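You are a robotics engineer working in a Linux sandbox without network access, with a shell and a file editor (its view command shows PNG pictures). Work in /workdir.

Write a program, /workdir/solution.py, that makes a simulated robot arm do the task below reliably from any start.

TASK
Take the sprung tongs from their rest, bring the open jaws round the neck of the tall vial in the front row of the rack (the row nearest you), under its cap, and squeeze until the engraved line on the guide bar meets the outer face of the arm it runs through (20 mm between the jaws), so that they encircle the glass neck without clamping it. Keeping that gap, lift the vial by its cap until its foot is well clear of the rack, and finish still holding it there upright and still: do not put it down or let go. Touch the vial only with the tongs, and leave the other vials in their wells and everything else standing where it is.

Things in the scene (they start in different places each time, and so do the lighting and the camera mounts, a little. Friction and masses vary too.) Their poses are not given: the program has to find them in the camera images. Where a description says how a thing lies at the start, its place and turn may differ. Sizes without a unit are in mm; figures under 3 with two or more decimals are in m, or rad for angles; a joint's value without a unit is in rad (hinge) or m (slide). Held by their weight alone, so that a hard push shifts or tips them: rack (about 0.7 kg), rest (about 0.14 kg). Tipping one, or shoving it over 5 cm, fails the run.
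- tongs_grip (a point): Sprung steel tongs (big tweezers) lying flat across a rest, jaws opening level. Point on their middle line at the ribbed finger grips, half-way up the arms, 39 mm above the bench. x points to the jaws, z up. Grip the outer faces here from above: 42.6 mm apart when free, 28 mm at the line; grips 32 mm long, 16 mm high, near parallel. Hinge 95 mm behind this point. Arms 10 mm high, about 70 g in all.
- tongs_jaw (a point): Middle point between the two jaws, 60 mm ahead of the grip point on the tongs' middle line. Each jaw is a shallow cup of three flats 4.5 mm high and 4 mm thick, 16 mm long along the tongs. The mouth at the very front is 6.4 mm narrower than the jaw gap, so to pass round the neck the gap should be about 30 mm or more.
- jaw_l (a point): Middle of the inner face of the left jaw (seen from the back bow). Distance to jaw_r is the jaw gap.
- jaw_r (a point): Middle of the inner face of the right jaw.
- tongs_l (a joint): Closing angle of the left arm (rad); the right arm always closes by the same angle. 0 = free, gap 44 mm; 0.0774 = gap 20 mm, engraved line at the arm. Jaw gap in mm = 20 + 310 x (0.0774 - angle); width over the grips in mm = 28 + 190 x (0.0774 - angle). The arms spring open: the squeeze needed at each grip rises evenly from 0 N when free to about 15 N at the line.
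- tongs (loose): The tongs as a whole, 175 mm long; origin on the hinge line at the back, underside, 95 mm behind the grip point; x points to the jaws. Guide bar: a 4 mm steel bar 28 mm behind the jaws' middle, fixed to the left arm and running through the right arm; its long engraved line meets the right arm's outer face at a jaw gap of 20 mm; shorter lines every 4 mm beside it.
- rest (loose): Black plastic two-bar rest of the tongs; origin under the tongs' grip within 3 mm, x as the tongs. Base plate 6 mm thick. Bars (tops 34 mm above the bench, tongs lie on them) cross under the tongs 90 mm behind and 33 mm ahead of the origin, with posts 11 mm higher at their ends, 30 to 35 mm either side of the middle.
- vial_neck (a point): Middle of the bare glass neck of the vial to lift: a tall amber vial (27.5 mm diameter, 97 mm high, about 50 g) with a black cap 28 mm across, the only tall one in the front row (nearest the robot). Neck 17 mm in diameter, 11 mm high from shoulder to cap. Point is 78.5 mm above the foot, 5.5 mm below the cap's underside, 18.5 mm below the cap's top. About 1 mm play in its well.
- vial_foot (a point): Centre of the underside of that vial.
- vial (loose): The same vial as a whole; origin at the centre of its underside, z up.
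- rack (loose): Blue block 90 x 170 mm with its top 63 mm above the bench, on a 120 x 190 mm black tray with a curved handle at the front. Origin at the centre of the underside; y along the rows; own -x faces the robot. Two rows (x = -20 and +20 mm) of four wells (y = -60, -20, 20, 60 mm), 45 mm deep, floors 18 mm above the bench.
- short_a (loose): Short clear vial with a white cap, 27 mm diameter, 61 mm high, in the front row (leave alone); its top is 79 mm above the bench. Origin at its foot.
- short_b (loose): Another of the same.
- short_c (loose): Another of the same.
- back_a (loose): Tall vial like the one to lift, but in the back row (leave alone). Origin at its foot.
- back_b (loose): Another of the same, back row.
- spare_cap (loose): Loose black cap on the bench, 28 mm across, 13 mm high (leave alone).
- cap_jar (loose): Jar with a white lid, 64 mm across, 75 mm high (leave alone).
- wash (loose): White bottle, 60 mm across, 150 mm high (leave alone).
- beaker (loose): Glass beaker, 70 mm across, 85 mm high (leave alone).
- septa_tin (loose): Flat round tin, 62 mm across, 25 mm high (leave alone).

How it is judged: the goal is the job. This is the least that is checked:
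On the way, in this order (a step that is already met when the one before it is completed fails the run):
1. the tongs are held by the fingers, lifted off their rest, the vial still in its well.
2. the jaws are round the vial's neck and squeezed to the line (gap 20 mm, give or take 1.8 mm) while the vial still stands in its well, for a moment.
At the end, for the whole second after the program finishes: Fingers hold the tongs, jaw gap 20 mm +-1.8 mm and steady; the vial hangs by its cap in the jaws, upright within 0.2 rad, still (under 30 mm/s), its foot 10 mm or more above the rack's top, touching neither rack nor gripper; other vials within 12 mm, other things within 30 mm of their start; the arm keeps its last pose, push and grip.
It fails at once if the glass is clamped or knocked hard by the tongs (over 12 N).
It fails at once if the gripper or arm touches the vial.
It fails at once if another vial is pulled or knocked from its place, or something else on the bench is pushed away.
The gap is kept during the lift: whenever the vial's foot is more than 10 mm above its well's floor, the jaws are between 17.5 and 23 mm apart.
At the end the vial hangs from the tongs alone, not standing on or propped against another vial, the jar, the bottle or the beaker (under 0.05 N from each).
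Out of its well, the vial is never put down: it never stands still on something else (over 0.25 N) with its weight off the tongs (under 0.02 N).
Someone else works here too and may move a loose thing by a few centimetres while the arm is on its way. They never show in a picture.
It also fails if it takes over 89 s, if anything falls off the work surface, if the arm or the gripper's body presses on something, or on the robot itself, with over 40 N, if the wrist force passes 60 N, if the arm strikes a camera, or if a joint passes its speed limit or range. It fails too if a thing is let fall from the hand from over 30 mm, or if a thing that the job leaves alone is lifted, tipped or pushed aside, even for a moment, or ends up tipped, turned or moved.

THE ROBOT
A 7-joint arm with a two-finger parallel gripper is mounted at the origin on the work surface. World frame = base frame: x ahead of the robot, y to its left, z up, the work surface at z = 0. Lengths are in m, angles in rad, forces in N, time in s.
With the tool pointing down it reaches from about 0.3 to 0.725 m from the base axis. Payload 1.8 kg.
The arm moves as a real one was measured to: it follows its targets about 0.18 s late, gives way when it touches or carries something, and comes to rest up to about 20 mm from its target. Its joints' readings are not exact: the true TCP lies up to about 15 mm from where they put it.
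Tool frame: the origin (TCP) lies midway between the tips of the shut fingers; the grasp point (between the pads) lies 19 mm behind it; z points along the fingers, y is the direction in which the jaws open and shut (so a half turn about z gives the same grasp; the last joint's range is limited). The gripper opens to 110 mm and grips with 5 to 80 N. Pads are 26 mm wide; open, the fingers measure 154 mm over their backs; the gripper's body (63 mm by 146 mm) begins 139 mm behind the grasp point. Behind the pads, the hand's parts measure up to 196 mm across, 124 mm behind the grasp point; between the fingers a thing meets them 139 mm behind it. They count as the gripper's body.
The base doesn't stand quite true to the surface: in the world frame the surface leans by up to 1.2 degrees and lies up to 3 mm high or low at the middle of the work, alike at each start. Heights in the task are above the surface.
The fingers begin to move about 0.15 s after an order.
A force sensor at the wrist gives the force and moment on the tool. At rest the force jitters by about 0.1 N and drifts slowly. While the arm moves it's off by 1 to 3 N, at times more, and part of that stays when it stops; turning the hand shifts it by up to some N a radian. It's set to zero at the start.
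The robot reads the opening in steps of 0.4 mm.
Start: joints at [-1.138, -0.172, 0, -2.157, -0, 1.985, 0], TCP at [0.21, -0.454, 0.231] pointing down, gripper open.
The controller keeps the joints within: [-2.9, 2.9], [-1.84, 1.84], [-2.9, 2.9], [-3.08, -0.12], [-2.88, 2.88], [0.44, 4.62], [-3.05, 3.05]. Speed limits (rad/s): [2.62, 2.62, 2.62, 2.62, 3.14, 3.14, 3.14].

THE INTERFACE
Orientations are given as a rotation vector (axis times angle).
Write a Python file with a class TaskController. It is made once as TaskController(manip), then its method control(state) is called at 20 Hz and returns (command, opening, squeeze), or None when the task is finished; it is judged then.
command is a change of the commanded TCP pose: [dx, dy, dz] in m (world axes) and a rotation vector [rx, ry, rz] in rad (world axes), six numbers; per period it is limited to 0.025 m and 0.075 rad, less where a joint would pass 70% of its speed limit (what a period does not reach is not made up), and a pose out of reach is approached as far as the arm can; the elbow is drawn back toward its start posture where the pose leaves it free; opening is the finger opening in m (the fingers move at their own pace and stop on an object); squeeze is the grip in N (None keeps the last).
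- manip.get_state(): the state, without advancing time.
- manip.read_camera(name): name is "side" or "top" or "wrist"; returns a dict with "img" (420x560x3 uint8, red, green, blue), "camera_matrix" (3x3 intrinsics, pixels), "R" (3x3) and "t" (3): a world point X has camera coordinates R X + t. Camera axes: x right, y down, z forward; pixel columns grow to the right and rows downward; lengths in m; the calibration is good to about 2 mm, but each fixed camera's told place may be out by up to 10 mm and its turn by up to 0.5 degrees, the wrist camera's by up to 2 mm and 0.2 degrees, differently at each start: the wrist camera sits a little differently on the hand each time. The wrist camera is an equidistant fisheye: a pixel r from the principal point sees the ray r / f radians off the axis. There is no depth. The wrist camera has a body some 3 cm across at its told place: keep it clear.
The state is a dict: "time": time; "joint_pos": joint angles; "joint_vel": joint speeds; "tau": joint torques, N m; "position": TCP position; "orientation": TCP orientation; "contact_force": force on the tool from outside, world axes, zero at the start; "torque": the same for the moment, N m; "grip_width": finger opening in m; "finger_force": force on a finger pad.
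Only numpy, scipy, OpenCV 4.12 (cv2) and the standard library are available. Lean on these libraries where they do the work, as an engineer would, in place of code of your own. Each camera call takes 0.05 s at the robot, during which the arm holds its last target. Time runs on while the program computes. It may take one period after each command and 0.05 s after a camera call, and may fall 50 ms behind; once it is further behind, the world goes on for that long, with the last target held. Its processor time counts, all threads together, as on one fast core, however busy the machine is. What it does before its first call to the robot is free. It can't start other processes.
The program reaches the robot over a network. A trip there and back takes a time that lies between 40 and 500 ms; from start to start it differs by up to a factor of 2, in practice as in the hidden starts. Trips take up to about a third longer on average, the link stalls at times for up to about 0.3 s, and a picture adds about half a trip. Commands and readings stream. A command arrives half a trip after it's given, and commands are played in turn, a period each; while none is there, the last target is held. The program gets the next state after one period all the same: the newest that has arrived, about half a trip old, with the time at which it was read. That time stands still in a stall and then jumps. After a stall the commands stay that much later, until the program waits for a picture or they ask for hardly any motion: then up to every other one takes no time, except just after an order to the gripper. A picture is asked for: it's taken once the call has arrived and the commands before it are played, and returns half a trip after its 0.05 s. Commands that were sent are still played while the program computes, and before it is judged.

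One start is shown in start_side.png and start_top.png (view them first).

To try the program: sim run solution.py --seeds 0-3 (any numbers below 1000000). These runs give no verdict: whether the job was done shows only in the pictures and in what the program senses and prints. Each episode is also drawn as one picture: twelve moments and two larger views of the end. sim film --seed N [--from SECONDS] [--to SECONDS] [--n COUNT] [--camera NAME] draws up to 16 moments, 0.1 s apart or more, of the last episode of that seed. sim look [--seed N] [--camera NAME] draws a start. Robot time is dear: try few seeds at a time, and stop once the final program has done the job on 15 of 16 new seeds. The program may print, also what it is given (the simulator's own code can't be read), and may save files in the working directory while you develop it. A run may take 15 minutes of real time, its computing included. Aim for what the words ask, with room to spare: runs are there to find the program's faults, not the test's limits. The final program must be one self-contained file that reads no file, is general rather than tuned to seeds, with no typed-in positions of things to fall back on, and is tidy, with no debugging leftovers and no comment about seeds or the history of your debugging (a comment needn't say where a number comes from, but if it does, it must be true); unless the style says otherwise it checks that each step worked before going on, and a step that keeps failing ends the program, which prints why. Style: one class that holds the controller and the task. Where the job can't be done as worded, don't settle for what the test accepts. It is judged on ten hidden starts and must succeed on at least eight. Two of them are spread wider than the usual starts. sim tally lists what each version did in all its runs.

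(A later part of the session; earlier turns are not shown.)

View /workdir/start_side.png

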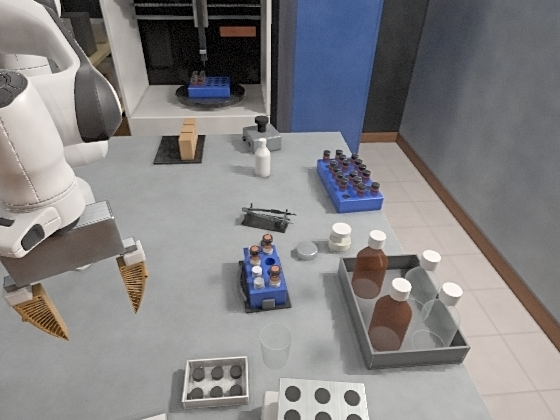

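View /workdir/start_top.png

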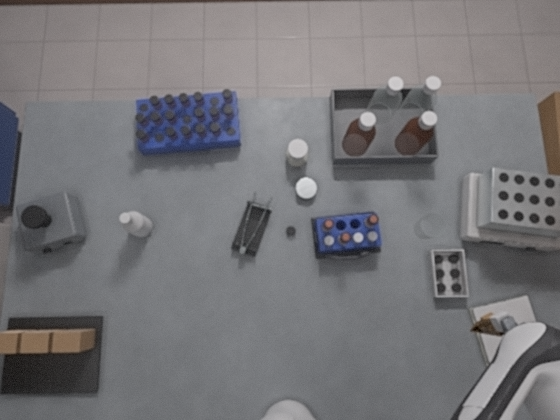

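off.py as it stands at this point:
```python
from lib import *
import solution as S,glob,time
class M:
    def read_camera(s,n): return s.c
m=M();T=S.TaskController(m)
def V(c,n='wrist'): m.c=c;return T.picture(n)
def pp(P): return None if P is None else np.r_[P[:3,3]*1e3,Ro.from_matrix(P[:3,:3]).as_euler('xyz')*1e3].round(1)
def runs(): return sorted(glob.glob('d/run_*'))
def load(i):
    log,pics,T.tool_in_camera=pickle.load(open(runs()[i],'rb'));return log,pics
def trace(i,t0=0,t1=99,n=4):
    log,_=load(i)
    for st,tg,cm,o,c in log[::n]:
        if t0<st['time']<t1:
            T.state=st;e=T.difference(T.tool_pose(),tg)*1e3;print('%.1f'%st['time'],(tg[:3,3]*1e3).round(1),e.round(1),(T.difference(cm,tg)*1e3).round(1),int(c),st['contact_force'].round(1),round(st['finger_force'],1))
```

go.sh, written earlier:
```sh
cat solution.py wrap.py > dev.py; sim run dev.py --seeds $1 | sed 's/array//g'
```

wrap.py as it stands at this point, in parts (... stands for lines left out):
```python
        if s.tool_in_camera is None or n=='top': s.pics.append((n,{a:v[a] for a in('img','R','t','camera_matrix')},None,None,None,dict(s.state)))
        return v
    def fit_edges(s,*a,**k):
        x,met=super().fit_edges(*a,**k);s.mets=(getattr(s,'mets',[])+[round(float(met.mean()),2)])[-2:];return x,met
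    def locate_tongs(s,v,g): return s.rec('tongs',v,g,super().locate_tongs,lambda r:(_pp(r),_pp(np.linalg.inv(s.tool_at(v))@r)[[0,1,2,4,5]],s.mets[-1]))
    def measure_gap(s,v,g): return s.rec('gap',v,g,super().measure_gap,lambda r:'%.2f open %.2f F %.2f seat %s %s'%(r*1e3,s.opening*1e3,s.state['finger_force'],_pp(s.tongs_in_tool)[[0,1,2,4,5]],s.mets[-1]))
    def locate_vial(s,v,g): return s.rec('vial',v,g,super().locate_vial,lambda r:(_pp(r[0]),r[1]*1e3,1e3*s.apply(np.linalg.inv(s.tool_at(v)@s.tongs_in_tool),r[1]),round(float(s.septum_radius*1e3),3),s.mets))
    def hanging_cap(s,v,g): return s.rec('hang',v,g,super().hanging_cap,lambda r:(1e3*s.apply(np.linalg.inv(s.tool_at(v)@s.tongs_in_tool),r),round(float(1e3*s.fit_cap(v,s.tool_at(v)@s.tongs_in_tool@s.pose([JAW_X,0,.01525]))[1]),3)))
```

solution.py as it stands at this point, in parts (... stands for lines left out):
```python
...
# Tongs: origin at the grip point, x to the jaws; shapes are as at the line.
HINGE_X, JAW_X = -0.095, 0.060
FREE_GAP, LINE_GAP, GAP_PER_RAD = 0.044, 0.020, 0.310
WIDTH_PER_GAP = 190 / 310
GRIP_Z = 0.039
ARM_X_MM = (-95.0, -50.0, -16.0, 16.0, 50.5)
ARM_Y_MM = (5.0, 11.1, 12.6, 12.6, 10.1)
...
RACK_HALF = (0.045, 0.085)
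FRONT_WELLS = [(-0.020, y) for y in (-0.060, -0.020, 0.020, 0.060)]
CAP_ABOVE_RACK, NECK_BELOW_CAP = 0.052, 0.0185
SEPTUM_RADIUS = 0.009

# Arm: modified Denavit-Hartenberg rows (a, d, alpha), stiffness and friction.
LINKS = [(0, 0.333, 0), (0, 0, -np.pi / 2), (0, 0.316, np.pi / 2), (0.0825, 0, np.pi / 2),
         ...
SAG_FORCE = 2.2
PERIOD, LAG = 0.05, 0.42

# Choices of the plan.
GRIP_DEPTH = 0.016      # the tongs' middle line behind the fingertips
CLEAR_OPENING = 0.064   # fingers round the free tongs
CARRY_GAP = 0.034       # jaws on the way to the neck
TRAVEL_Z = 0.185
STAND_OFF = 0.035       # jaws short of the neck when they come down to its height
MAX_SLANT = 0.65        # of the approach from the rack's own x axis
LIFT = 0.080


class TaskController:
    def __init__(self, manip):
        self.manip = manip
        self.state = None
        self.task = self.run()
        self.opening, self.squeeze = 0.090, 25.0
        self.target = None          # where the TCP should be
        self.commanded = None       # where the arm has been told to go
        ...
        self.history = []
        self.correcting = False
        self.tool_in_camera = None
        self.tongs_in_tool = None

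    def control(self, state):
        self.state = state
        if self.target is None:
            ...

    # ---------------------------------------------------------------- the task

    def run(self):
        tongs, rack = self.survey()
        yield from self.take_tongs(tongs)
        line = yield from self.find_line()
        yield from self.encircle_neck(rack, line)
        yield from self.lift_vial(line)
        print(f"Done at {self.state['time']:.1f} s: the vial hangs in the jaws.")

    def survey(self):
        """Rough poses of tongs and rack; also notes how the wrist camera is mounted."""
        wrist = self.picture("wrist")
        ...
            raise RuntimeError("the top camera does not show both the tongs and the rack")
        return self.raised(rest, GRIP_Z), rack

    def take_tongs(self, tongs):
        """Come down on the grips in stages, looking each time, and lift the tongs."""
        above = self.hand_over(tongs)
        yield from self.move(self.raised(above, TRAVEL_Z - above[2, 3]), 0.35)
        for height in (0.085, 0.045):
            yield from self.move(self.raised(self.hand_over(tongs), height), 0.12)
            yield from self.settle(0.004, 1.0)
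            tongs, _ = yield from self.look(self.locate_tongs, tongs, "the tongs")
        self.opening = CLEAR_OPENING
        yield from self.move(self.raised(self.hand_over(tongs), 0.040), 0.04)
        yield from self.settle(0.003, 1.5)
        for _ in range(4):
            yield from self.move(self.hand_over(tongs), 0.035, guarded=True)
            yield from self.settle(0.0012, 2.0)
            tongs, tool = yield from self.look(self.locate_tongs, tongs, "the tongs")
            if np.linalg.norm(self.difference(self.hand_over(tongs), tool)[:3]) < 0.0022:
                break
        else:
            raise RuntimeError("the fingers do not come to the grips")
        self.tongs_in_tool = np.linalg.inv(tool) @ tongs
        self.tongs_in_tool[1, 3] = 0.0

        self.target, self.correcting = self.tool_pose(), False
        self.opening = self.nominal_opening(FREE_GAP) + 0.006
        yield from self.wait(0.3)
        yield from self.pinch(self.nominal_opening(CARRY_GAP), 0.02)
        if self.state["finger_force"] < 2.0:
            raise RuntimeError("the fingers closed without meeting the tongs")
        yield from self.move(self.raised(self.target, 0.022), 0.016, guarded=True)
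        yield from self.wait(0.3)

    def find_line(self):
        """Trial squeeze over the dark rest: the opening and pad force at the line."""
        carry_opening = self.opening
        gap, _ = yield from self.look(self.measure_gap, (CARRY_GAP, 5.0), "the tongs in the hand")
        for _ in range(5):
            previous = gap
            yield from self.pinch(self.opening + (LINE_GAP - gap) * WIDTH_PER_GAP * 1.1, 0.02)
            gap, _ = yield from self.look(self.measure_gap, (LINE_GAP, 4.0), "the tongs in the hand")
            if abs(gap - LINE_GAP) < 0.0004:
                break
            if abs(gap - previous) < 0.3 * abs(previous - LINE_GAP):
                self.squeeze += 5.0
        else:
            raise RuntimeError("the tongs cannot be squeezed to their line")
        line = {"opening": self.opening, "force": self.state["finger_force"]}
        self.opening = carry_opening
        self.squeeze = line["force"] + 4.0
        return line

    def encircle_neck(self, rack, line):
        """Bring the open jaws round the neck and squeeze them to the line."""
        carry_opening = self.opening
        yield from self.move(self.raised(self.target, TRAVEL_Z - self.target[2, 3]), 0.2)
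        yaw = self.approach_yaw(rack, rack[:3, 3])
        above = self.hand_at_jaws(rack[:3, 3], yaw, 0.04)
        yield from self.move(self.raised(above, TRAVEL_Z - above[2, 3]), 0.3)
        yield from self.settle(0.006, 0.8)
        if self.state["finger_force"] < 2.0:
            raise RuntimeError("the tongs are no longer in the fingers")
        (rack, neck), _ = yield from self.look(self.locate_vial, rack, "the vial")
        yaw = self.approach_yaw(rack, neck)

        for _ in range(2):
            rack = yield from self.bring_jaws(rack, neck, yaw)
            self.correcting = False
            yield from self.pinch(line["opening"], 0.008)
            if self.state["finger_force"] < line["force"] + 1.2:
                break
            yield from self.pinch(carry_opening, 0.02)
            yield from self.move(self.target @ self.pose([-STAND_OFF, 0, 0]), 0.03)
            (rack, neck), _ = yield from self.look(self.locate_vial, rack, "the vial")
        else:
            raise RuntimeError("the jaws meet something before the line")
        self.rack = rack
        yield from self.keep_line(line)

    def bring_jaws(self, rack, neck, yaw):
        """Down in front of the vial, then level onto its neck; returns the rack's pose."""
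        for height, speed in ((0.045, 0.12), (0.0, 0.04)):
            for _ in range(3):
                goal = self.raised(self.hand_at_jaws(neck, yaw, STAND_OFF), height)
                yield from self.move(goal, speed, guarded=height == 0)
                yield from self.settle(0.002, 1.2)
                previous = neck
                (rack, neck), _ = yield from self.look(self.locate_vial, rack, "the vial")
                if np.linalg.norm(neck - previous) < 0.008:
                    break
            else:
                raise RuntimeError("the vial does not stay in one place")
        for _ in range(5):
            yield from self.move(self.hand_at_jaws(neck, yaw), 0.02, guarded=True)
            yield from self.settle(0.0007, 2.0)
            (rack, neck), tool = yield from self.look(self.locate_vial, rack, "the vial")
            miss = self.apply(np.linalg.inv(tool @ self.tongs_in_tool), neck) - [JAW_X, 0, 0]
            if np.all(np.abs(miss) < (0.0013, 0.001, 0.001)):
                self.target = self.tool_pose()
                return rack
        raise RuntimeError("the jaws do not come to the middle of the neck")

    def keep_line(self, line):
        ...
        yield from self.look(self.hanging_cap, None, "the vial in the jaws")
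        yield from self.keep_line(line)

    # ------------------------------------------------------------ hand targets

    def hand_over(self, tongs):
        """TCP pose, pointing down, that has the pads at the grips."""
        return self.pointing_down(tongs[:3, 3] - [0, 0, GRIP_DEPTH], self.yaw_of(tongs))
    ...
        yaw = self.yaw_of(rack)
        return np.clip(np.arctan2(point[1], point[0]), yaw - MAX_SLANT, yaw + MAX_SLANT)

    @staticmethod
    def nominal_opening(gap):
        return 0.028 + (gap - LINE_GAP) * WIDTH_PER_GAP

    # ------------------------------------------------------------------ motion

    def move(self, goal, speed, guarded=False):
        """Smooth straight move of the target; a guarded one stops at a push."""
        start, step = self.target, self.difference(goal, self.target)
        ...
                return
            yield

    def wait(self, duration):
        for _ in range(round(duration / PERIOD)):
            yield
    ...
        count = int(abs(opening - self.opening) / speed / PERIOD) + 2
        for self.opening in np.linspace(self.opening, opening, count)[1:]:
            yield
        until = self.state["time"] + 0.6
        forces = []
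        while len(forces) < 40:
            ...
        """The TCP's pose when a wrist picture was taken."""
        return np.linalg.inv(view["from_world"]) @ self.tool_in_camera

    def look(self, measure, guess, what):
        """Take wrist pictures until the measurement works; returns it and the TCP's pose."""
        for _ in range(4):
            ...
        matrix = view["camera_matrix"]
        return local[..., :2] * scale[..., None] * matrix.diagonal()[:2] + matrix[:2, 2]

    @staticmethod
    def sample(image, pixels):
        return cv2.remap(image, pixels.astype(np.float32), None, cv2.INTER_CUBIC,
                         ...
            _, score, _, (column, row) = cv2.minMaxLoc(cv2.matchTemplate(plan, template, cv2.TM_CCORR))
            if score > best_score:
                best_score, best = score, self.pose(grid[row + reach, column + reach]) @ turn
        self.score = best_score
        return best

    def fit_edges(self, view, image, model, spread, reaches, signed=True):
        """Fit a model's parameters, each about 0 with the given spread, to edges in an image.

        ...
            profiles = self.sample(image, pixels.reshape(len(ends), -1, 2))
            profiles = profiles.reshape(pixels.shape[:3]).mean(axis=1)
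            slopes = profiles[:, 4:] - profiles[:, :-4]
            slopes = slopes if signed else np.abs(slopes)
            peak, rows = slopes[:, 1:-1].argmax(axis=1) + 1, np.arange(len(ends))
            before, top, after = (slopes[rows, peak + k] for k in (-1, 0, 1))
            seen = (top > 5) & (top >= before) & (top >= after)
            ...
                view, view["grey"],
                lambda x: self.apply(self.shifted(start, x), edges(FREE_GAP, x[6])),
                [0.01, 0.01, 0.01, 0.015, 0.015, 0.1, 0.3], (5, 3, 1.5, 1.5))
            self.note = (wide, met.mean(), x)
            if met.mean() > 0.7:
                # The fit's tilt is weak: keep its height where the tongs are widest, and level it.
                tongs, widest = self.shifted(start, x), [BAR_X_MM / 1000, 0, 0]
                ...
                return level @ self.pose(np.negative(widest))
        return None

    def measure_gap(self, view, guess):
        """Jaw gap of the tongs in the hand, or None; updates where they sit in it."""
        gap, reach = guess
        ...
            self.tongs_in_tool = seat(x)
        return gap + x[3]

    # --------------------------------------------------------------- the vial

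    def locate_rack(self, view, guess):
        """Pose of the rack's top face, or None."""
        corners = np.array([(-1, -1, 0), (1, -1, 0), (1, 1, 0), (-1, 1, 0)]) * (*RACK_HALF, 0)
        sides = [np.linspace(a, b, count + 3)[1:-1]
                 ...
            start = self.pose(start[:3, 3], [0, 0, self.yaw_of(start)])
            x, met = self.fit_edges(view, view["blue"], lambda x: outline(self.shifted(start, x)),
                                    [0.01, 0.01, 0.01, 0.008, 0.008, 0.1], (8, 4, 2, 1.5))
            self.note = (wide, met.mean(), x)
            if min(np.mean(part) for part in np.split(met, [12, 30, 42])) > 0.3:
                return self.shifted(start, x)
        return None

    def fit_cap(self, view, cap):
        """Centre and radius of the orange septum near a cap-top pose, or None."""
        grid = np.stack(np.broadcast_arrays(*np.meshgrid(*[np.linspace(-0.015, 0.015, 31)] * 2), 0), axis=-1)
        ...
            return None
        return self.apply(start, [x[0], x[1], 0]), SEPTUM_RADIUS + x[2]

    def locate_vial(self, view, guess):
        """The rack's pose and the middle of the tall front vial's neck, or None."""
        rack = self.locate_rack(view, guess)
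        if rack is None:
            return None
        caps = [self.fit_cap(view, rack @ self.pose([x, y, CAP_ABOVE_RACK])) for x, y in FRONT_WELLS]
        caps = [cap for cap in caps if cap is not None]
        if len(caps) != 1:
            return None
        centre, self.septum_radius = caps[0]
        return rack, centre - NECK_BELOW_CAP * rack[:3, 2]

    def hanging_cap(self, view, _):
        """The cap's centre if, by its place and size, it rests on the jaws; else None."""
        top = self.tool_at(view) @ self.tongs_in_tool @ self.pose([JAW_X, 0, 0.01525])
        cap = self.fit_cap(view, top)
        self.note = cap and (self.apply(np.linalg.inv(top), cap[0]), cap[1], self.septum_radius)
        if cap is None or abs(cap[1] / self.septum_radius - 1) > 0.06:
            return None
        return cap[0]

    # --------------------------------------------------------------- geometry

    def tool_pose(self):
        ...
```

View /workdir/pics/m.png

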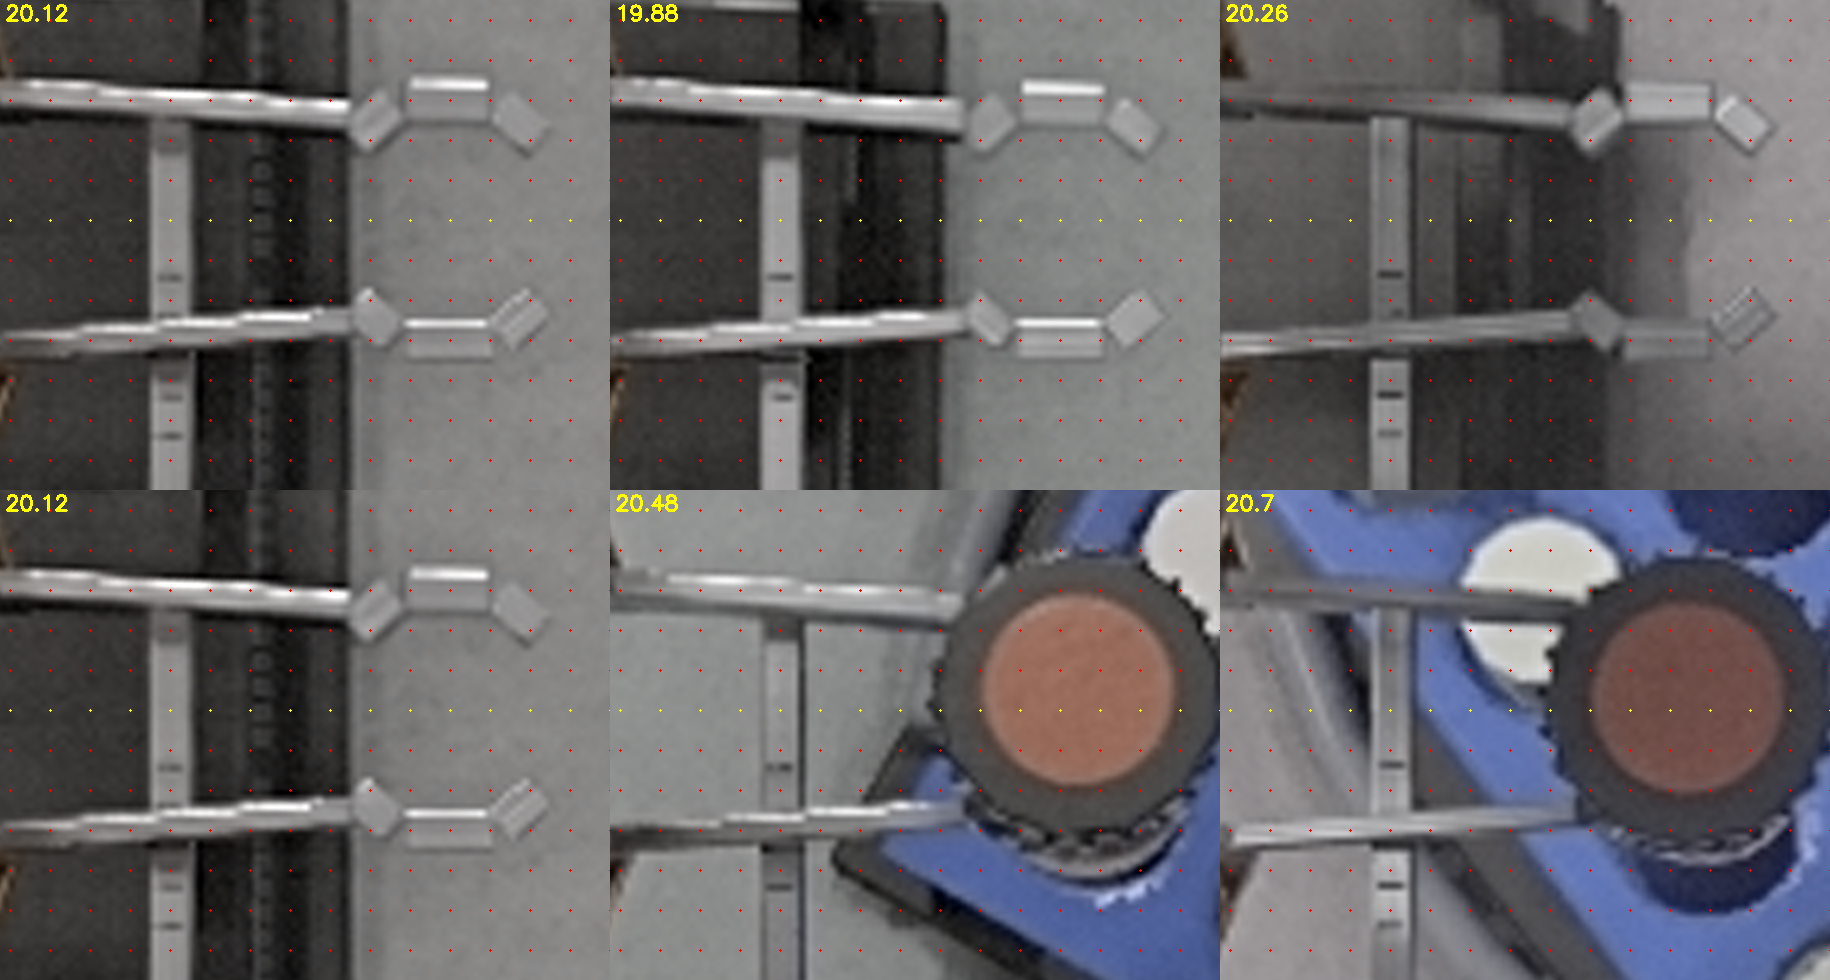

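```bash
cd /workdir; python3 - <<'E'
s=open('solution.py').read()
def between(a,b,new):
    global s
    i=s.index(a);j=s.index(b,i);s=s[:i]+new+s[j:]
between('# Choices of the plan.','class TaskController','''# Choices of the plan.
GRIP_DEPTH = 0.016      # the tongs' middle line behind the fingertips
CLEAR_OPENING = 0.064   # fingers round the free tongs
CARRY_GAP = 0.035       # jaws on the way to the neck
TRAVEL_Z = 0.185
MAX_SLANT = 0.65        # of the approach from the rack's own x axis
LIFT = 0.080
PUSH_LIMIT = 6.0        # N; a slow move stops at this change of the wrist force
# Stages of an approach: (short of the goal, above it, speed, tolerance).
TO_GRIPS = [(0, 0.085, 0.12, 0.025), (0, 0.038, 0.045, 0.003), (0, 0, 0.03, 0.0018)]
TO_NECK = [(0.035, 0.075, 0.12, 0.007), (0.035, 0, 0.045, 0.003),
           (0.008, 0, 0.02, 0.002), (0, 0, 0.008, 0.0011)]


''')
s=s.replace("self.opening, self.squeeze = 0.090, 25.0","self.opening, self.squeeze = CLEAR_OPENING, 30.0")
s=s.replace("        self.tongs_in_tool = None\n","        self.tongs_in_tool = None\n        self.line_opening = self.line_force = None\n")
between('    def run(self):','    def survey','''    def run(self):
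        tongs, rack = self.survey()
        yield from self.take_tongs(tongs)
        yield from self.find_line()
        yield from self.encircle_neck(rack)
        yield from self.lift_vial()
        print(f"Done at {self.state['time']:.1f} s: the vial hangs in the jaws.")

''')
between('    def take_tongs','    # ------------------------------------------------------------ hand targets','''    def take_tongs(self, tongs):
        """Come down on the grips, pinch them lightly and lift the tongs off their rest."""
        yield from self.travel(self.hand_at_grips(tongs))
        tongs, tool = yield from self.approach("the tongs", self.locate_tongs, tongs,
                                               self.hand_at_grips, TO_GRIPS, np.zeros(3))
        self.tongs_in_tool = np.linalg.inv(tool) @ tongs
        self.opening = self.nominal_opening(FREE_GAP) + 0.007
        yield from self.wait(0.3)
        yield from self.pinch(self.nominal_opening(CARRY_GAP), 0.015)
        if not (yield from self.move(self.raised(self.target, 0.022), 0.014)):
            raise RuntimeError("the tongs catch on their rest")
        yield from self.settle(0.003)
        self.check_tongs_held()

    def find_line(self):
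        """Trial squeeze over the dark rest, to learn the opening and pad force at the line."""
        carry_opening, expected = self.opening, CARRY_GAP
        for _ in range(6):
            gap, _ = yield from self.look("the tongs in the hand", self.measure_gap, expected)
            if abs(gap - LINE_GAP) < 0.0003:
                break
            yield from self.pinch(self.opening + (LINE_GAP - gap) * OPENING_PER_GAP, 0.02)
            expected = LINE_GAP
        else:
            raise RuntimeError("the tongs cannot be squeezed to their line")
        self.line_opening, self.line_force = self.opening, self.state["finger_force"]
        self.squeeze = self.line_force + 4.0  # too little to harm the glass, should the jaws meet it
        yield from self.pinch(carry_opening, 0.03)

    def encircle_neck(self, rack):
        """Bring the open jaws round the neck and squeeze them to the line."""
        carry_opening = self.opening
        yield from self.move(self.raised(self.target, TRAVEL_Z - self.target[2, 3]), 0.15)
        yield from self.travel(self.hand_at_neck((rack, rack[:3, 3])) @ self.pose([-0.03, 0, 0]))
        yield from self.settle(0.008)
        self.check_tongs_held()
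        vial, _ = yield from self.look("the vial", self.locate_vial, (rack, None))
        jaws = self.apply(self.tongs_in_tool, [JAW_X, 0, 0])
        stages = TO_NECK
        for rise in (0.0, 0.003, -0.003):
            vial, _ = yield from self.approach("the vial", self.locate_vial, vial,
                                               lambda seen: self.raised(self.hand_at_neck(seen), rise),
                                               stages, jaws)
            yield from self.pinch(self.line_opening, 0.008)
            if self.at_line():
                return
            yield from self.pinch(carry_opening, 0.02)
            stages = TO_NECK[-1:]
        raise RuntimeError("the jaws do not close to the line round the neck")

    def lift_vial(self):
        """Draw the vial straight out of its well and check that it came along."""
        for height, speed in ((0.010, 0.005), (LIFT - 0.010, 0.02)):
            if not (yield from self.move(self.raised(self.target, height), speed)):
                raise RuntimeError("the vial sticks in its well")
        yield from self.settle(0.003)
        self.correcting = False
        yield from self.wait(1.5)
        yield from self.look("the vial hanging in the jaws", self.locate_hanging_cap, None)
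        if not self.at_line():
            raise RuntimeError("the tongs are no longer at their line")

    def check_tongs_held(self):
        if self.state["finger_force"] < 2.0:
            raise RuntimeError("the fingers do not hold the tongs")

    def at_line(self):
        """The tongs are a spring, so the pad force tells their gap, or that the jaws are blocked."""
        return abs(self.state["finger_force"] - self.line_force) < 1.0

    def approach(self, what, locate, seen, hand_for, stages, point):
        """Go through the stages to hand_for(seen), looking afresh at each, until the point
        (in the tool frame) is in place.  Backs off a stage if the thing has moved or is in
        the way.  Returns the last sighting and the TCP's pose then, and holds the arm there."""
        def goal(sighting, stage):
            return hand_for(sighting) @ self.pose([-stages[stage][0], 0, -stages[stage][1]])

        stage, slack = 0, 0.0
        for _ in range(len(stages) + 8):
            speed, tolerance = stages[stage][2:]
            before, miss = seen, np.inf
            if (yield from self.move(goal(seen, stage), speed)):
                yield from self.settle(0.6 * tolerance)
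                seen, tool = yield from self.look(what, locate, seen)
                miss = np.linalg.norm(self.apply(goal(seen, stage), point) - self.apply(tool, point))
            if miss < tolerance + slack:
                stage, slack = stage + 1, 0.0
            elif miss < 0.008 or stage == 0:
                slack += 0.0002
            else:
                stage -= 1
                yield from self.move(goal(before, stage), speed)
                seen, _ = yield from self.look(what, locate, seen)
            if stage == len(stages):
                self.target, self.correcting = tool, False
                return seen, tool
        raise RuntimeError(f"the hand does not come into place at {what}")

''')
between('    def hand_over','    @staticmethod\n    def nominal_opening','''    def hand_at_grips(self, tongs):
        """TCP pose, pointing down, that has the pads at the grips."""
        return self.pointing_down(tongs[:3, 3] - [0, 0, GRIP_DEPTH], self.yaw_of(tongs))

    def hand_at_neck(self, vial):
        """TCP pose, pointing down, that has the jaws' middle at the neck.  The tongs point
        away from the robot's base, which keeps their tail over the clear part of the bench,
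        as far as the neighbouring vials allow."""
        rack, neck = vial
        square = self.yaw_of(rack)
        yaw = np.clip(np.arctan2(neck[1], neck[0]), square - MAX_SLANT, square + MAX_SLANT)
        return self.pointing_down(neck, yaw) @ self.pose(-self.apply(self.tongs_in_tool, [JAW_X, 0, 0]))

''')
s=s.replace("return 0.028 + (gap - LINE_GAP) * WIDTH_PER_GAP","return FREE_WIDTH - (FREE_GAP - gap) * OPENING_PER_GAP")
s=s.replace("WIDTH_PER_GAP = 190 / 310\n","FREE_WIDTH = 0.0426\nOPENING_PER_GAP = 0.7  # the arms' lever ratio plus the fingers' flex\n")
between('    def move(self','    def wait(self','''    def travel(self, hand):
        """Go to the place above a TCP pose, at a height that clears everything on the bench."""
        yield from self.move(self.raised(hand, TRAVEL_Z - hand[2, 3]), 0.3)

    def move(self, goal, speed):
        """Smooth straight move.  A slow one is corrected on its way, and returns False
        if it had to stop because the hand met something."""
        start, step = self.target, self.difference(goal, self.target)
        duration = 1.5 * max(np.linalg.norm(step[:3]) / speed, np.linalg.norm(step[3:]) / 0.9, 0.2)
        self.correcting = slow = speed < 0.05
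        force, pushes = self.state["contact_force"], 0
        for u in np.linspace(0, 1, int(duration / PERIOD) + 2)[1:]:
            self.target = self.shifted(start, step * u * u * (3 - 2 * u))
            yield
            pushed = slow and np.linalg.norm(self.state["contact_force"] - force) > PUSH_LIMIT
            pushes = pushes + 1 if pushed else 0
            if pushes >= 3:
                self.target = self.tool_pose()
                yield from self.wait(LAG)
                return False
        return True

    def settle(self, tolerance):
        """Wait, for 2 s at most, until the arm is still and near its target."""
        yield from self.wait(LAG)
        self.correcting = True
        errors = []
        for _ in range(round(2.0 / PERIOD)):
            errors.append(self.difference(self.target, self.tool_pose()) * [1, 1, 1, 0.1, 0.1, 0.1])
            still = len(errors) > 4 and np.linalg.norm(errors[-1] - errors[-5]) < min(tolerance / 3, 0.001)
            if still and np.linalg.norm(errors[-1]) < tolerance:
                return
            yield

''')
s=s.replace('until = self.state["time"] + 0.6','until = self.state["time"] + 0.8')
s=s.replace("def look(self, measure, guess, what)","def look(self, what, measure, guess)")
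between('    def measure_gap','    # --------------------------------------------------------------- the vial','''    def measure_gap(self, view, expected):
        """Jaw gap of the tongs in the hand, or None; updates where they sit in it."""
        tool, edges = self.tool_at(view), self.tongs_edges(False, expected)
        best_share, best = 0.55, None
        for aside in (0.0, -0.002, 0.002):
            def seat(x):
                return self.tongs_in_tool @ self.pose([x[0], x[1] + aside, 0], [0, 0, x[2]])

            x, met = self.fit_edges(
                view, view["grey"], lambda x: self.apply(tool @ seat(x), edges(expected + x[3], x[4])),
                [0.003, 0.003, 0.03, 0.004, 0.3], (3.5, 2, 1.5))
            if met.mean() > best_share:
                best_share, best = met.mean(), (seat(x), expected + x[3])
        if best is None:
            return None
        self.tongs_in_tool, gap = best
        return gap

''')
s=s.replace("            self.note = (wide, met.mean(), x)\n","")
s=s.replace("if min(np.mean(part) for part in np.split(met, [12, 30, 42])) > 0.3:","""front, back = met[42:], met[12:30]
            if met.mean() > 0.55 and min(front.mean(), back.mean()) > 0.3:""")
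between('    def locate_vial','    # --------------------------------------------------------------- geometry','''    def locate_vial(self, view, guess):
        """The rack's pose and the middle of the tall front vial's neck, or None."""
        for rack in self.rack_fits(view, guess[0]):
            caps = [self.fit_cap(view, rack @ self.pose([x, y, CAP_ABOVE_RACK])) for x, y in FRONT_WELLS]
            caps = [cap for cap in caps if cap is not None]
            if len(caps) == 1:
                centre, self.septum_radius = caps[0]
                return rack, centre - NECK_BELOW_CAP * rack[:3, 2]
        return None

    def locate_hanging_cap(self, view, _):
        """The cap's centre if, by its place and size, it rests on the jaws; else None."""
        top = self.tool_at(view) @ self.tongs_in_tool @ self.pose([JAW_X, 0, CAP_ABOVE_JAWS])
        cap = self.fit_cap(view, top)
        if cap is None or abs(cap[1] / SEPTUM_RADIUS - 1) > 0.06:
            return None
        return cap[0]

''')
s=s.replace('''    def locate_rack(self, view, guess):
        """Pose of the rack's top face, or None."""''','''    def rack_fits(self, view, guess):
        """Poses of the rack's top face that fit: from the guess, then from a search around it."""''')
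s=s.replace('''> 0.3:
                return self.shifted(start, x)
        return None
''','''> 0.3:
                yield self.shifted(start, x)
''')
s=s.replace("SEPTUM_RADIUS = 0.009\n","CAP_ABOVE_JAWS = 0.01525\nSEPTUM_RADIUS = 0.0089\n")
s=s.replace("        self.score = best_score\n","")
s=s.replace("reaches, signed=True):","reaches):").replace("            slopes = slopes if signed else np.abs(slopes)\n","")
open('solution.py','w').write(s)
w=open('wrap.py').read().replace("def hanging_cap","def locate_hanging_cap").replace("super().hanging_cap","super().locate_hanging_cap")
w=w.replace("s.mets=(getattr(s,'mets',[])+[round(float(met.mean()),2)])[-2:]","s.mets=(getattr(s,'mets',[])+[round(float(met.mean()),2)])[-3:]").replace("[[0,1,2,4,5]],s.mets[-1]))\n    def locate_vial","[[0,1,2,4,5]],s.mets))\n    def locate_vial").replace("3),s.mets))","3),s.mets[-2:]))")
open('wrap.py','w').write(w)
E
python3 - <<'E'
import numpy as np
RH=(.045,.085);corners = np.array([(-1, -1, 0), (1, -1, 0), (1, 1, 0), (-1, 1, 0)]) * (*RH, 0);print(corners)
E
bash go.sh 2,11,15,20 2>&1 | cut -c1-200
```

```text
[[-0.045 -0.085  0.   ]
 [ 0.045 -0.085  0.   ]
 [ 0.045  0.085  0.   ]
 [-0.045  0.085  0.   ]]
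seed 2: ran (51.98 s, 0.2 s of it while the program computed)
  peaks (forces smoothed over 0.04 s; joint_speed as a share of its limit): {'wrist_N': 1.41, 'joint_speed': 0.13}
  printed:
    4.3 tongs (([ 544.9, -203.1,   45.7,    0. ,    0. , -304.1]), ([ 10.3,  11.7,  60.7,  10.6, -41.9]), 0.95)
    6.8 tongs (([ 544.2, -202.2,   45.5,    0. ,    0. , -303.4]), ([-1.6, -1.1, 23.7, -0.6, -0.7]), 0.93)
    9.9 tongs (([ 544. , -200.9,   46.1,    0. ,    0. , -303.2]), ([ -0.7,  -1.1, -15.8,  -0.2,  -0.1]), 0.93)
    15.3 gap 34.78 open 36.30 F 5.61 seat [ -1.5  -0.2 -15.8  -0.2   5.6] [0.94, 0.94, 0.81]
    17.0 gap 20.30 open 25.95 F 15.56 seat [ -2.1  -0.3 -15.8  -0.2   8.9] [0.94, 0.94, 0.81]
    18.2 gap 19.99 open 25.74 F 15.80 seat [ -2.2  -0.2 -15.8  -0.2   6.1] [0.91, 0.91, 0.91]
    24.8 vial (([ 572.7,  295.3,   71.9,    1.8,   -2. , -231.6]), ([566.63, 358.72, 105.45]), ([112.74,  59.96, -93.62]), 8.786, [0.78, 1.0])
    27.2 vial (([ 573.1,  297.5,   73.2,    6.8,   -5.8, -231.8]), ([566.93, 360.79, 107.04]), ([ 93.47,   3.55, -72.45]), 8.883, [0.83, 1.0])
    30.6 vial (([ 570.6,  299.3,   72.4,   -0.8,  -10.8, -228.9]), ([564.55, 362.16, 105.59]), ([93.39,  2.93, -1.55]), 8.91, [0.8, 1.0])
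    31.9 vial (([ 570.5,  299.3,   72.5,    5.6,   -7.3, -229.6]), ([564.4 , 362.33, 106.23]), ([94.54,  1.43,  0.92]), 8.893, [0.75, 1.0])
    34.8 vial (([ 571. ,  298.4,   72.1,    8.4,  -13.3, -233.8]), ([565.  , 361.7 , 105.81]), ([68.51, -0.9 , -0.24]), 8.885, [0.88, 1.0])
    37.4 vial (([ 571.2,  298.5,   72. ,    1.9,   -4.1, -231.7]), ([564.95, 361.51, 105.5 ]), ([60.01, -0.27, -0.27]), 8.927, [0.75, 1.0])
    50.2 hang (([61.27,  0.55, 15.25]), 8.956)
    Done at 50.5 s: the vial hangs in the jaws.
seed 11: ran (56.47 s, 0.17 s of it while the program computed)
  peaks (forces smoothed over 0.04 s; joint_speed as a share of its limit): {'wrist_N': 1.43, 'joint_speed': 0.14}
  printed:
    5.0 tongs (([ 612.5,  -82.1,   47.6,    0. ,    0. , -204.8]), ([25. ,  7.1, 58.3, 11.8,  8.7]), 0.97)
    7.2 tongs (([ 612.1,  -83.5,   45.1,    0. ,    0. , -203. ]), ([-2.6, -0.7, 70.8, -1. , -2.4]), 0.93)
    9.9 tongs (([ 611.4,  -81.9,   44.9,    0. ,    0. , -203. ]), ([-1.4, -2.5, 22.8, -0.4,  1.9]), 0.95)
    12.8 tongs (([ 610.8,  -80.6,   44.4,    0. ,    0. , -201.2]), ([ -1.2,  -1.9, -15.2,  -0.3,  -1.2]), 0.93)
    14.1 tongs (([ 610.8,  -80.5,   44.5,    0. ,    0. , -201.1]), ([ -0.3,  -0.7, -16.4,   0. ,  -0.2]), 0.95)
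    19.6 gap 34.86 open 36.30 F 5.60 seat [ -1.1   0.4 -16.4   0.    6.9] [0.84, 0.84, 0.47]
    21.4 gap 20.57 open 25.89 F 15.70 seat [ -1.8   0.3 -16.4   0.    9.4] [0.94, 0.94, 0.94]
    22.6 gap 19.75 open 25.50 F 16.15 seat [ -1.8   0.3 -16.4   0.    9.8] [0.94, 0.94, 0.94]
    28.9 vial (([ 655.5,  309.4,   72.2,  -32.9,  -11.9, -271.5]), ([640.89, 333.13, 104.82]), ([112.64,  20.12, -94.69]), 8.951, [0.87, 1.0])
    31.1 vial (([ 655.3,  309.5,   70.2,    2.5,  -10.7, -270.2]), ([640.98, 334.64, 103.52]), ([ 92.98,   3.67, -75.6 ]), 8.944, [0.82, 1.0])
    34.7 vial (([ 652.7,  311.6,   70.4,   -4.5,  -12.2, -268.2]), ([638.45, 336.26, 103.54]), ([93.28,  3.49, -0.15]), 8.958, [0.82, 1.0])
    36.0 vial (([ 652.6,  311.7,   70.3,   -1.4,  -13.8, -268. ]), ([638.52, 336.4 , 103.48]), ([94.36,  0.53,  0.75]), 8.945, [0.83, 1.0])
    39.0 vial (([ 653. ,  311.1,   70.3,  -10.7,  -33.4, -267.7]), ([639.09, 335.39, 102.94]), ([67.62, -1.15, -0.2 ]), 8.961, [0.8, 1.0])
    41.6 vial (([ 653.1,  310.1,   69.8,   12.9,  -16.7, -268.5]), ([639.02, 335.69, 103.2 ]), ([59.9 ,  0.17,  0.3 ]), 8.921, [0.7, 1.0])
    54.6 hang (([61.26,  0.77, 15.25]), 8.944)
    Done at 55.0 s: the vial hangs in the jaws.
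seed 15: ran (59.11 s, 0.18 s of it while the program computed)
  peaks (forces smoothed over 0.04 s; joint_speed as a share of its limit): {'wrist_N': 1.49, 'joint_speed': 0.18}
  printed:
    4.9 tongs (([ 525.9, -202.6,   48.1,    0. ,    0. ,  302.9]), ([11.1, 23.6, 58.7,  1.4, 87.3]), 0.85)
    7.1 tongs (([ 525.5, -203. ,   48.4,    0. ,    0. ,  304.5]), ([-3. , -0.8, 68. , -1.7, -1.6]), 1.0)
    9.7 tongs (([ 525.2, -201.4,   46.2,    0. ,    0. ,  306.1]), ([-0.2, -2.1, 24.5,  0.5, -3.7]), 0.97)
    11.0 tongs (([ 525.5, -201.3,   48.1,    0. ,    0. ,  303.3]), ([ 0.7, -0.3, 20.3,  1.2,  1.7]), 0.97)
    13.8 tongs (([ 525.1, -200.1,   46.2,    0. ,    0. ,  306.1]), ([ -0.3,  -1.4, -14. ,  -0.1,  -1.4]), 0.97)
    15.2 tongs (([ 525.4, -200. ,   47.5,    0. ,    0. ,  304.2]), ([  0.4,   0.1, -17.1,  -0.1,   2.2]), 0.97)
    20.6 gap 34.87 open 36.30 F 5.67 seat [ -0.5  -2.1 -17.1  -0.1 -14.9] [0.69, 0.66, 0.94]
    22.4 gap 20.46 open 25.89 F 15.59 seat [ -1.3  -2.3 -17.1  -0.1 -14.4] [0.94, 0.94, 0.94]
    23.7 gap 19.93 open 25.57 F 15.93 seat [ -1.2  -2.4 -17.1  -0.1 -12.4] [0.94, 0.94, 0.94]
    29.7 vial (([ 599. ,  154.6,   73.1,  -21.5,   -6.2, -258.4]), ([563.87, 102.18, 107.71]), ([ 54.84, -50.14, -92.66]), 8.831, [0.88, 1.0])
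    32.0 vial (([ 597.2,  155.3,   71.7,    2. ,  -31.7, -258.1]), ([563.23, 102.86, 104.46]), ([ 93.81,   0.66, -77.82]), 9.001, [0.85, 1.0])
    35.7 vial (([ 596.2,  160.6,   71.1,  -33.2,  -13.2, -255.1]), ([560.91, 104.63, 106.45]), ([92.53,  1.79,  2.27]), 8.913, [0.68, 1.0])
    37.1 vial (([ 595.8,  159.4,   71.2,  -13.1,  -26. , -255.7]), ([561.46, 105.2 , 104.98]), ([94.89,  0.05, -1.56]), 8.963, [0.68, 1.0])
    40.2 vial (([ 595.9,  157.1,   72. ,  -14.3,    2.5, -255.5]), ([561.03, 104.48, 106.36]), ([67.17, -0.93,  1.79]), 8.886, [0.82, 1.0])
    41.8 vial (([ 595.9,  157. ,   71.9,  -10.2,   -0.3, -254.9]), ([561.14, 104.53, 106.02]), ([67.56,  0.07, -0.47]), 8.91, [0.82, 1.0])
    44.3 vial (([ 596. ,  156.8,   72. ,  -11.1,    1.6, -255.7]), ([561.17, 104.35, 106.15]), ([59.74, -0.15,  0.4 ]), 8.893, [0.85, 1.0])
    57.2 hang (([62.15,  0.62, 15.25]), 8.881)
    Done at 57.6 s: the vial hangs in the jaws.
seed 20: ran (55.77 s, 0.09 s of it while the program computed)
  peaks (forces smoothed over 0.04 s; joint_speed as a share of its limit): {'wrist_N': 1.43, 'joint_speed': 0.2}
  printed:
    5.8 tongs (([489.1, 190.2,  47.9,   0. ,   0. , 217.6]), ([ 15.4,  -2. ,  59.3,  12.7, -64.8]), 0.82)
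    8.3 tongs (([490.6, 191.4,  47.9,   0. ,   0. , 222.4]), ([ 0.3, -0.6, 21.1,  1.5, -3.6]), 0.97)
    11.3 tongs (([489.6, 192.2,  47.6,   0. ,   0. , 223.3]), ([ -1.1,  -1.5, -16.5,   0.2,   0.1]), 0.97)
    13.3 tongs (([489.7, 192.3,  47.8,   0. ,   0. , 222.5]), ([  0.2,  -0.6, -15.9,  -0.1,   1.2]), 0.93)
    18.8 gap 34.88 open 36.30 F 5.59 seat [ -0.5  -0.1 -15.9  -0.1   2.7] [0.81, 0.81, 0.81]
    20.6 gap 20.50 open 25.88 F 15.44 seat [ -1.4  -0.1 -15.9  -0.1  -2.6] [0.88, 0.88, 0.88]
    22.0 gap 19.91 open 25.53 F 15.83 seat [ -1.4  -0.2 -15.9  -0.1   0.3] [0.91, 0.91, 0.91]
    27.8 vial (([ 547.6, -281.5,   73.7,    0.8,    2.9,   29.7]), ([ 529.72, -340.29,  107.22]), ([116.37, -67.56, -96.22]), 9.06, [0.78, 1.0])
    30.1 vial (([ 545.5, -281.2,   70.6,   -6.5,    3.4,   31.2]), ([ 527.75, -340.12,  104.54]), ([ 92.75,  -1.26, -77.33]), 9.026, [0.83, 1.0])
    33.7 vial (([ 545.7, -278.1,   70.8,   -6.7,   -0.6,   36.6]), ([ 528.18, -337.18,  104.68]), ([93.6 ,  2.43,  0.66]), 9.082, [0.82, 1.0])
    36.7 vial (([ 545.1, -278.6,   71.7,  -29.8,   12.4,   31.1]), ([ 527.23, -338.3 ,  107.21]), ([66.97, -1.73,  3.03]), 8.89, [0.72, 1.0])
    38.2 vial (([ 545.1, -278.9,   71.2,  -20. ,    7.9,   31.7]), ([ 527.35, -338.13,  106.01]), ([67.54, -0.04, -1.29]), 8.969, [0.72, 1.0])
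    40.8 vial (([ 545. , -278.8,   71.1,  -25.1,    6.5,   33.7]), ([ 527.33, -338.38,  106.24]), ([59.63, -0.13,  0.49]), 8.937, [0.63, 1.0])
    53.8 hang (([62.04, -0.09, 15.25]), 8.949)
    Done at 54.2 s: the vial hangs in the jaws.
seed 2 drawn, picture: /workdir/pics/film_11_2.png
seed 11 drawn, picture: /workdir/pics/film_11_11.png
seed 15 drawn, picture: /workdir/pics/film_11_15.png
seed 20 drawn, picture: /workdir/pics/film_11_20.png
4 run
```

View /workdir/pics/film_11_11.png

```bash
cd /workdir; cat > t5.py <<'E'
from off import *
import sys
ims=[]
for i in map(int,sys.argv[1:]):
    log,pics=load(i);a=[p for p in pics if p[0]=='tongs'][-1];b=[p for p in pics if p[0]=='vial'][-1];h=pics[-1]
    ims.append(np.vstack([cv2.resize(p[1]['img'][y0:y1,130:400,::-1],None,fx=1.75,fy=1.75,interpolation=2) for p,y0,y1 in((a,120,350),(b,30,260),(h,60,260))]))
cv2.imwrite('pics/m.png',np.hstack(ims))
E
python3 t5.py 3 4 5 6
```

View /workdir/pics/m.png

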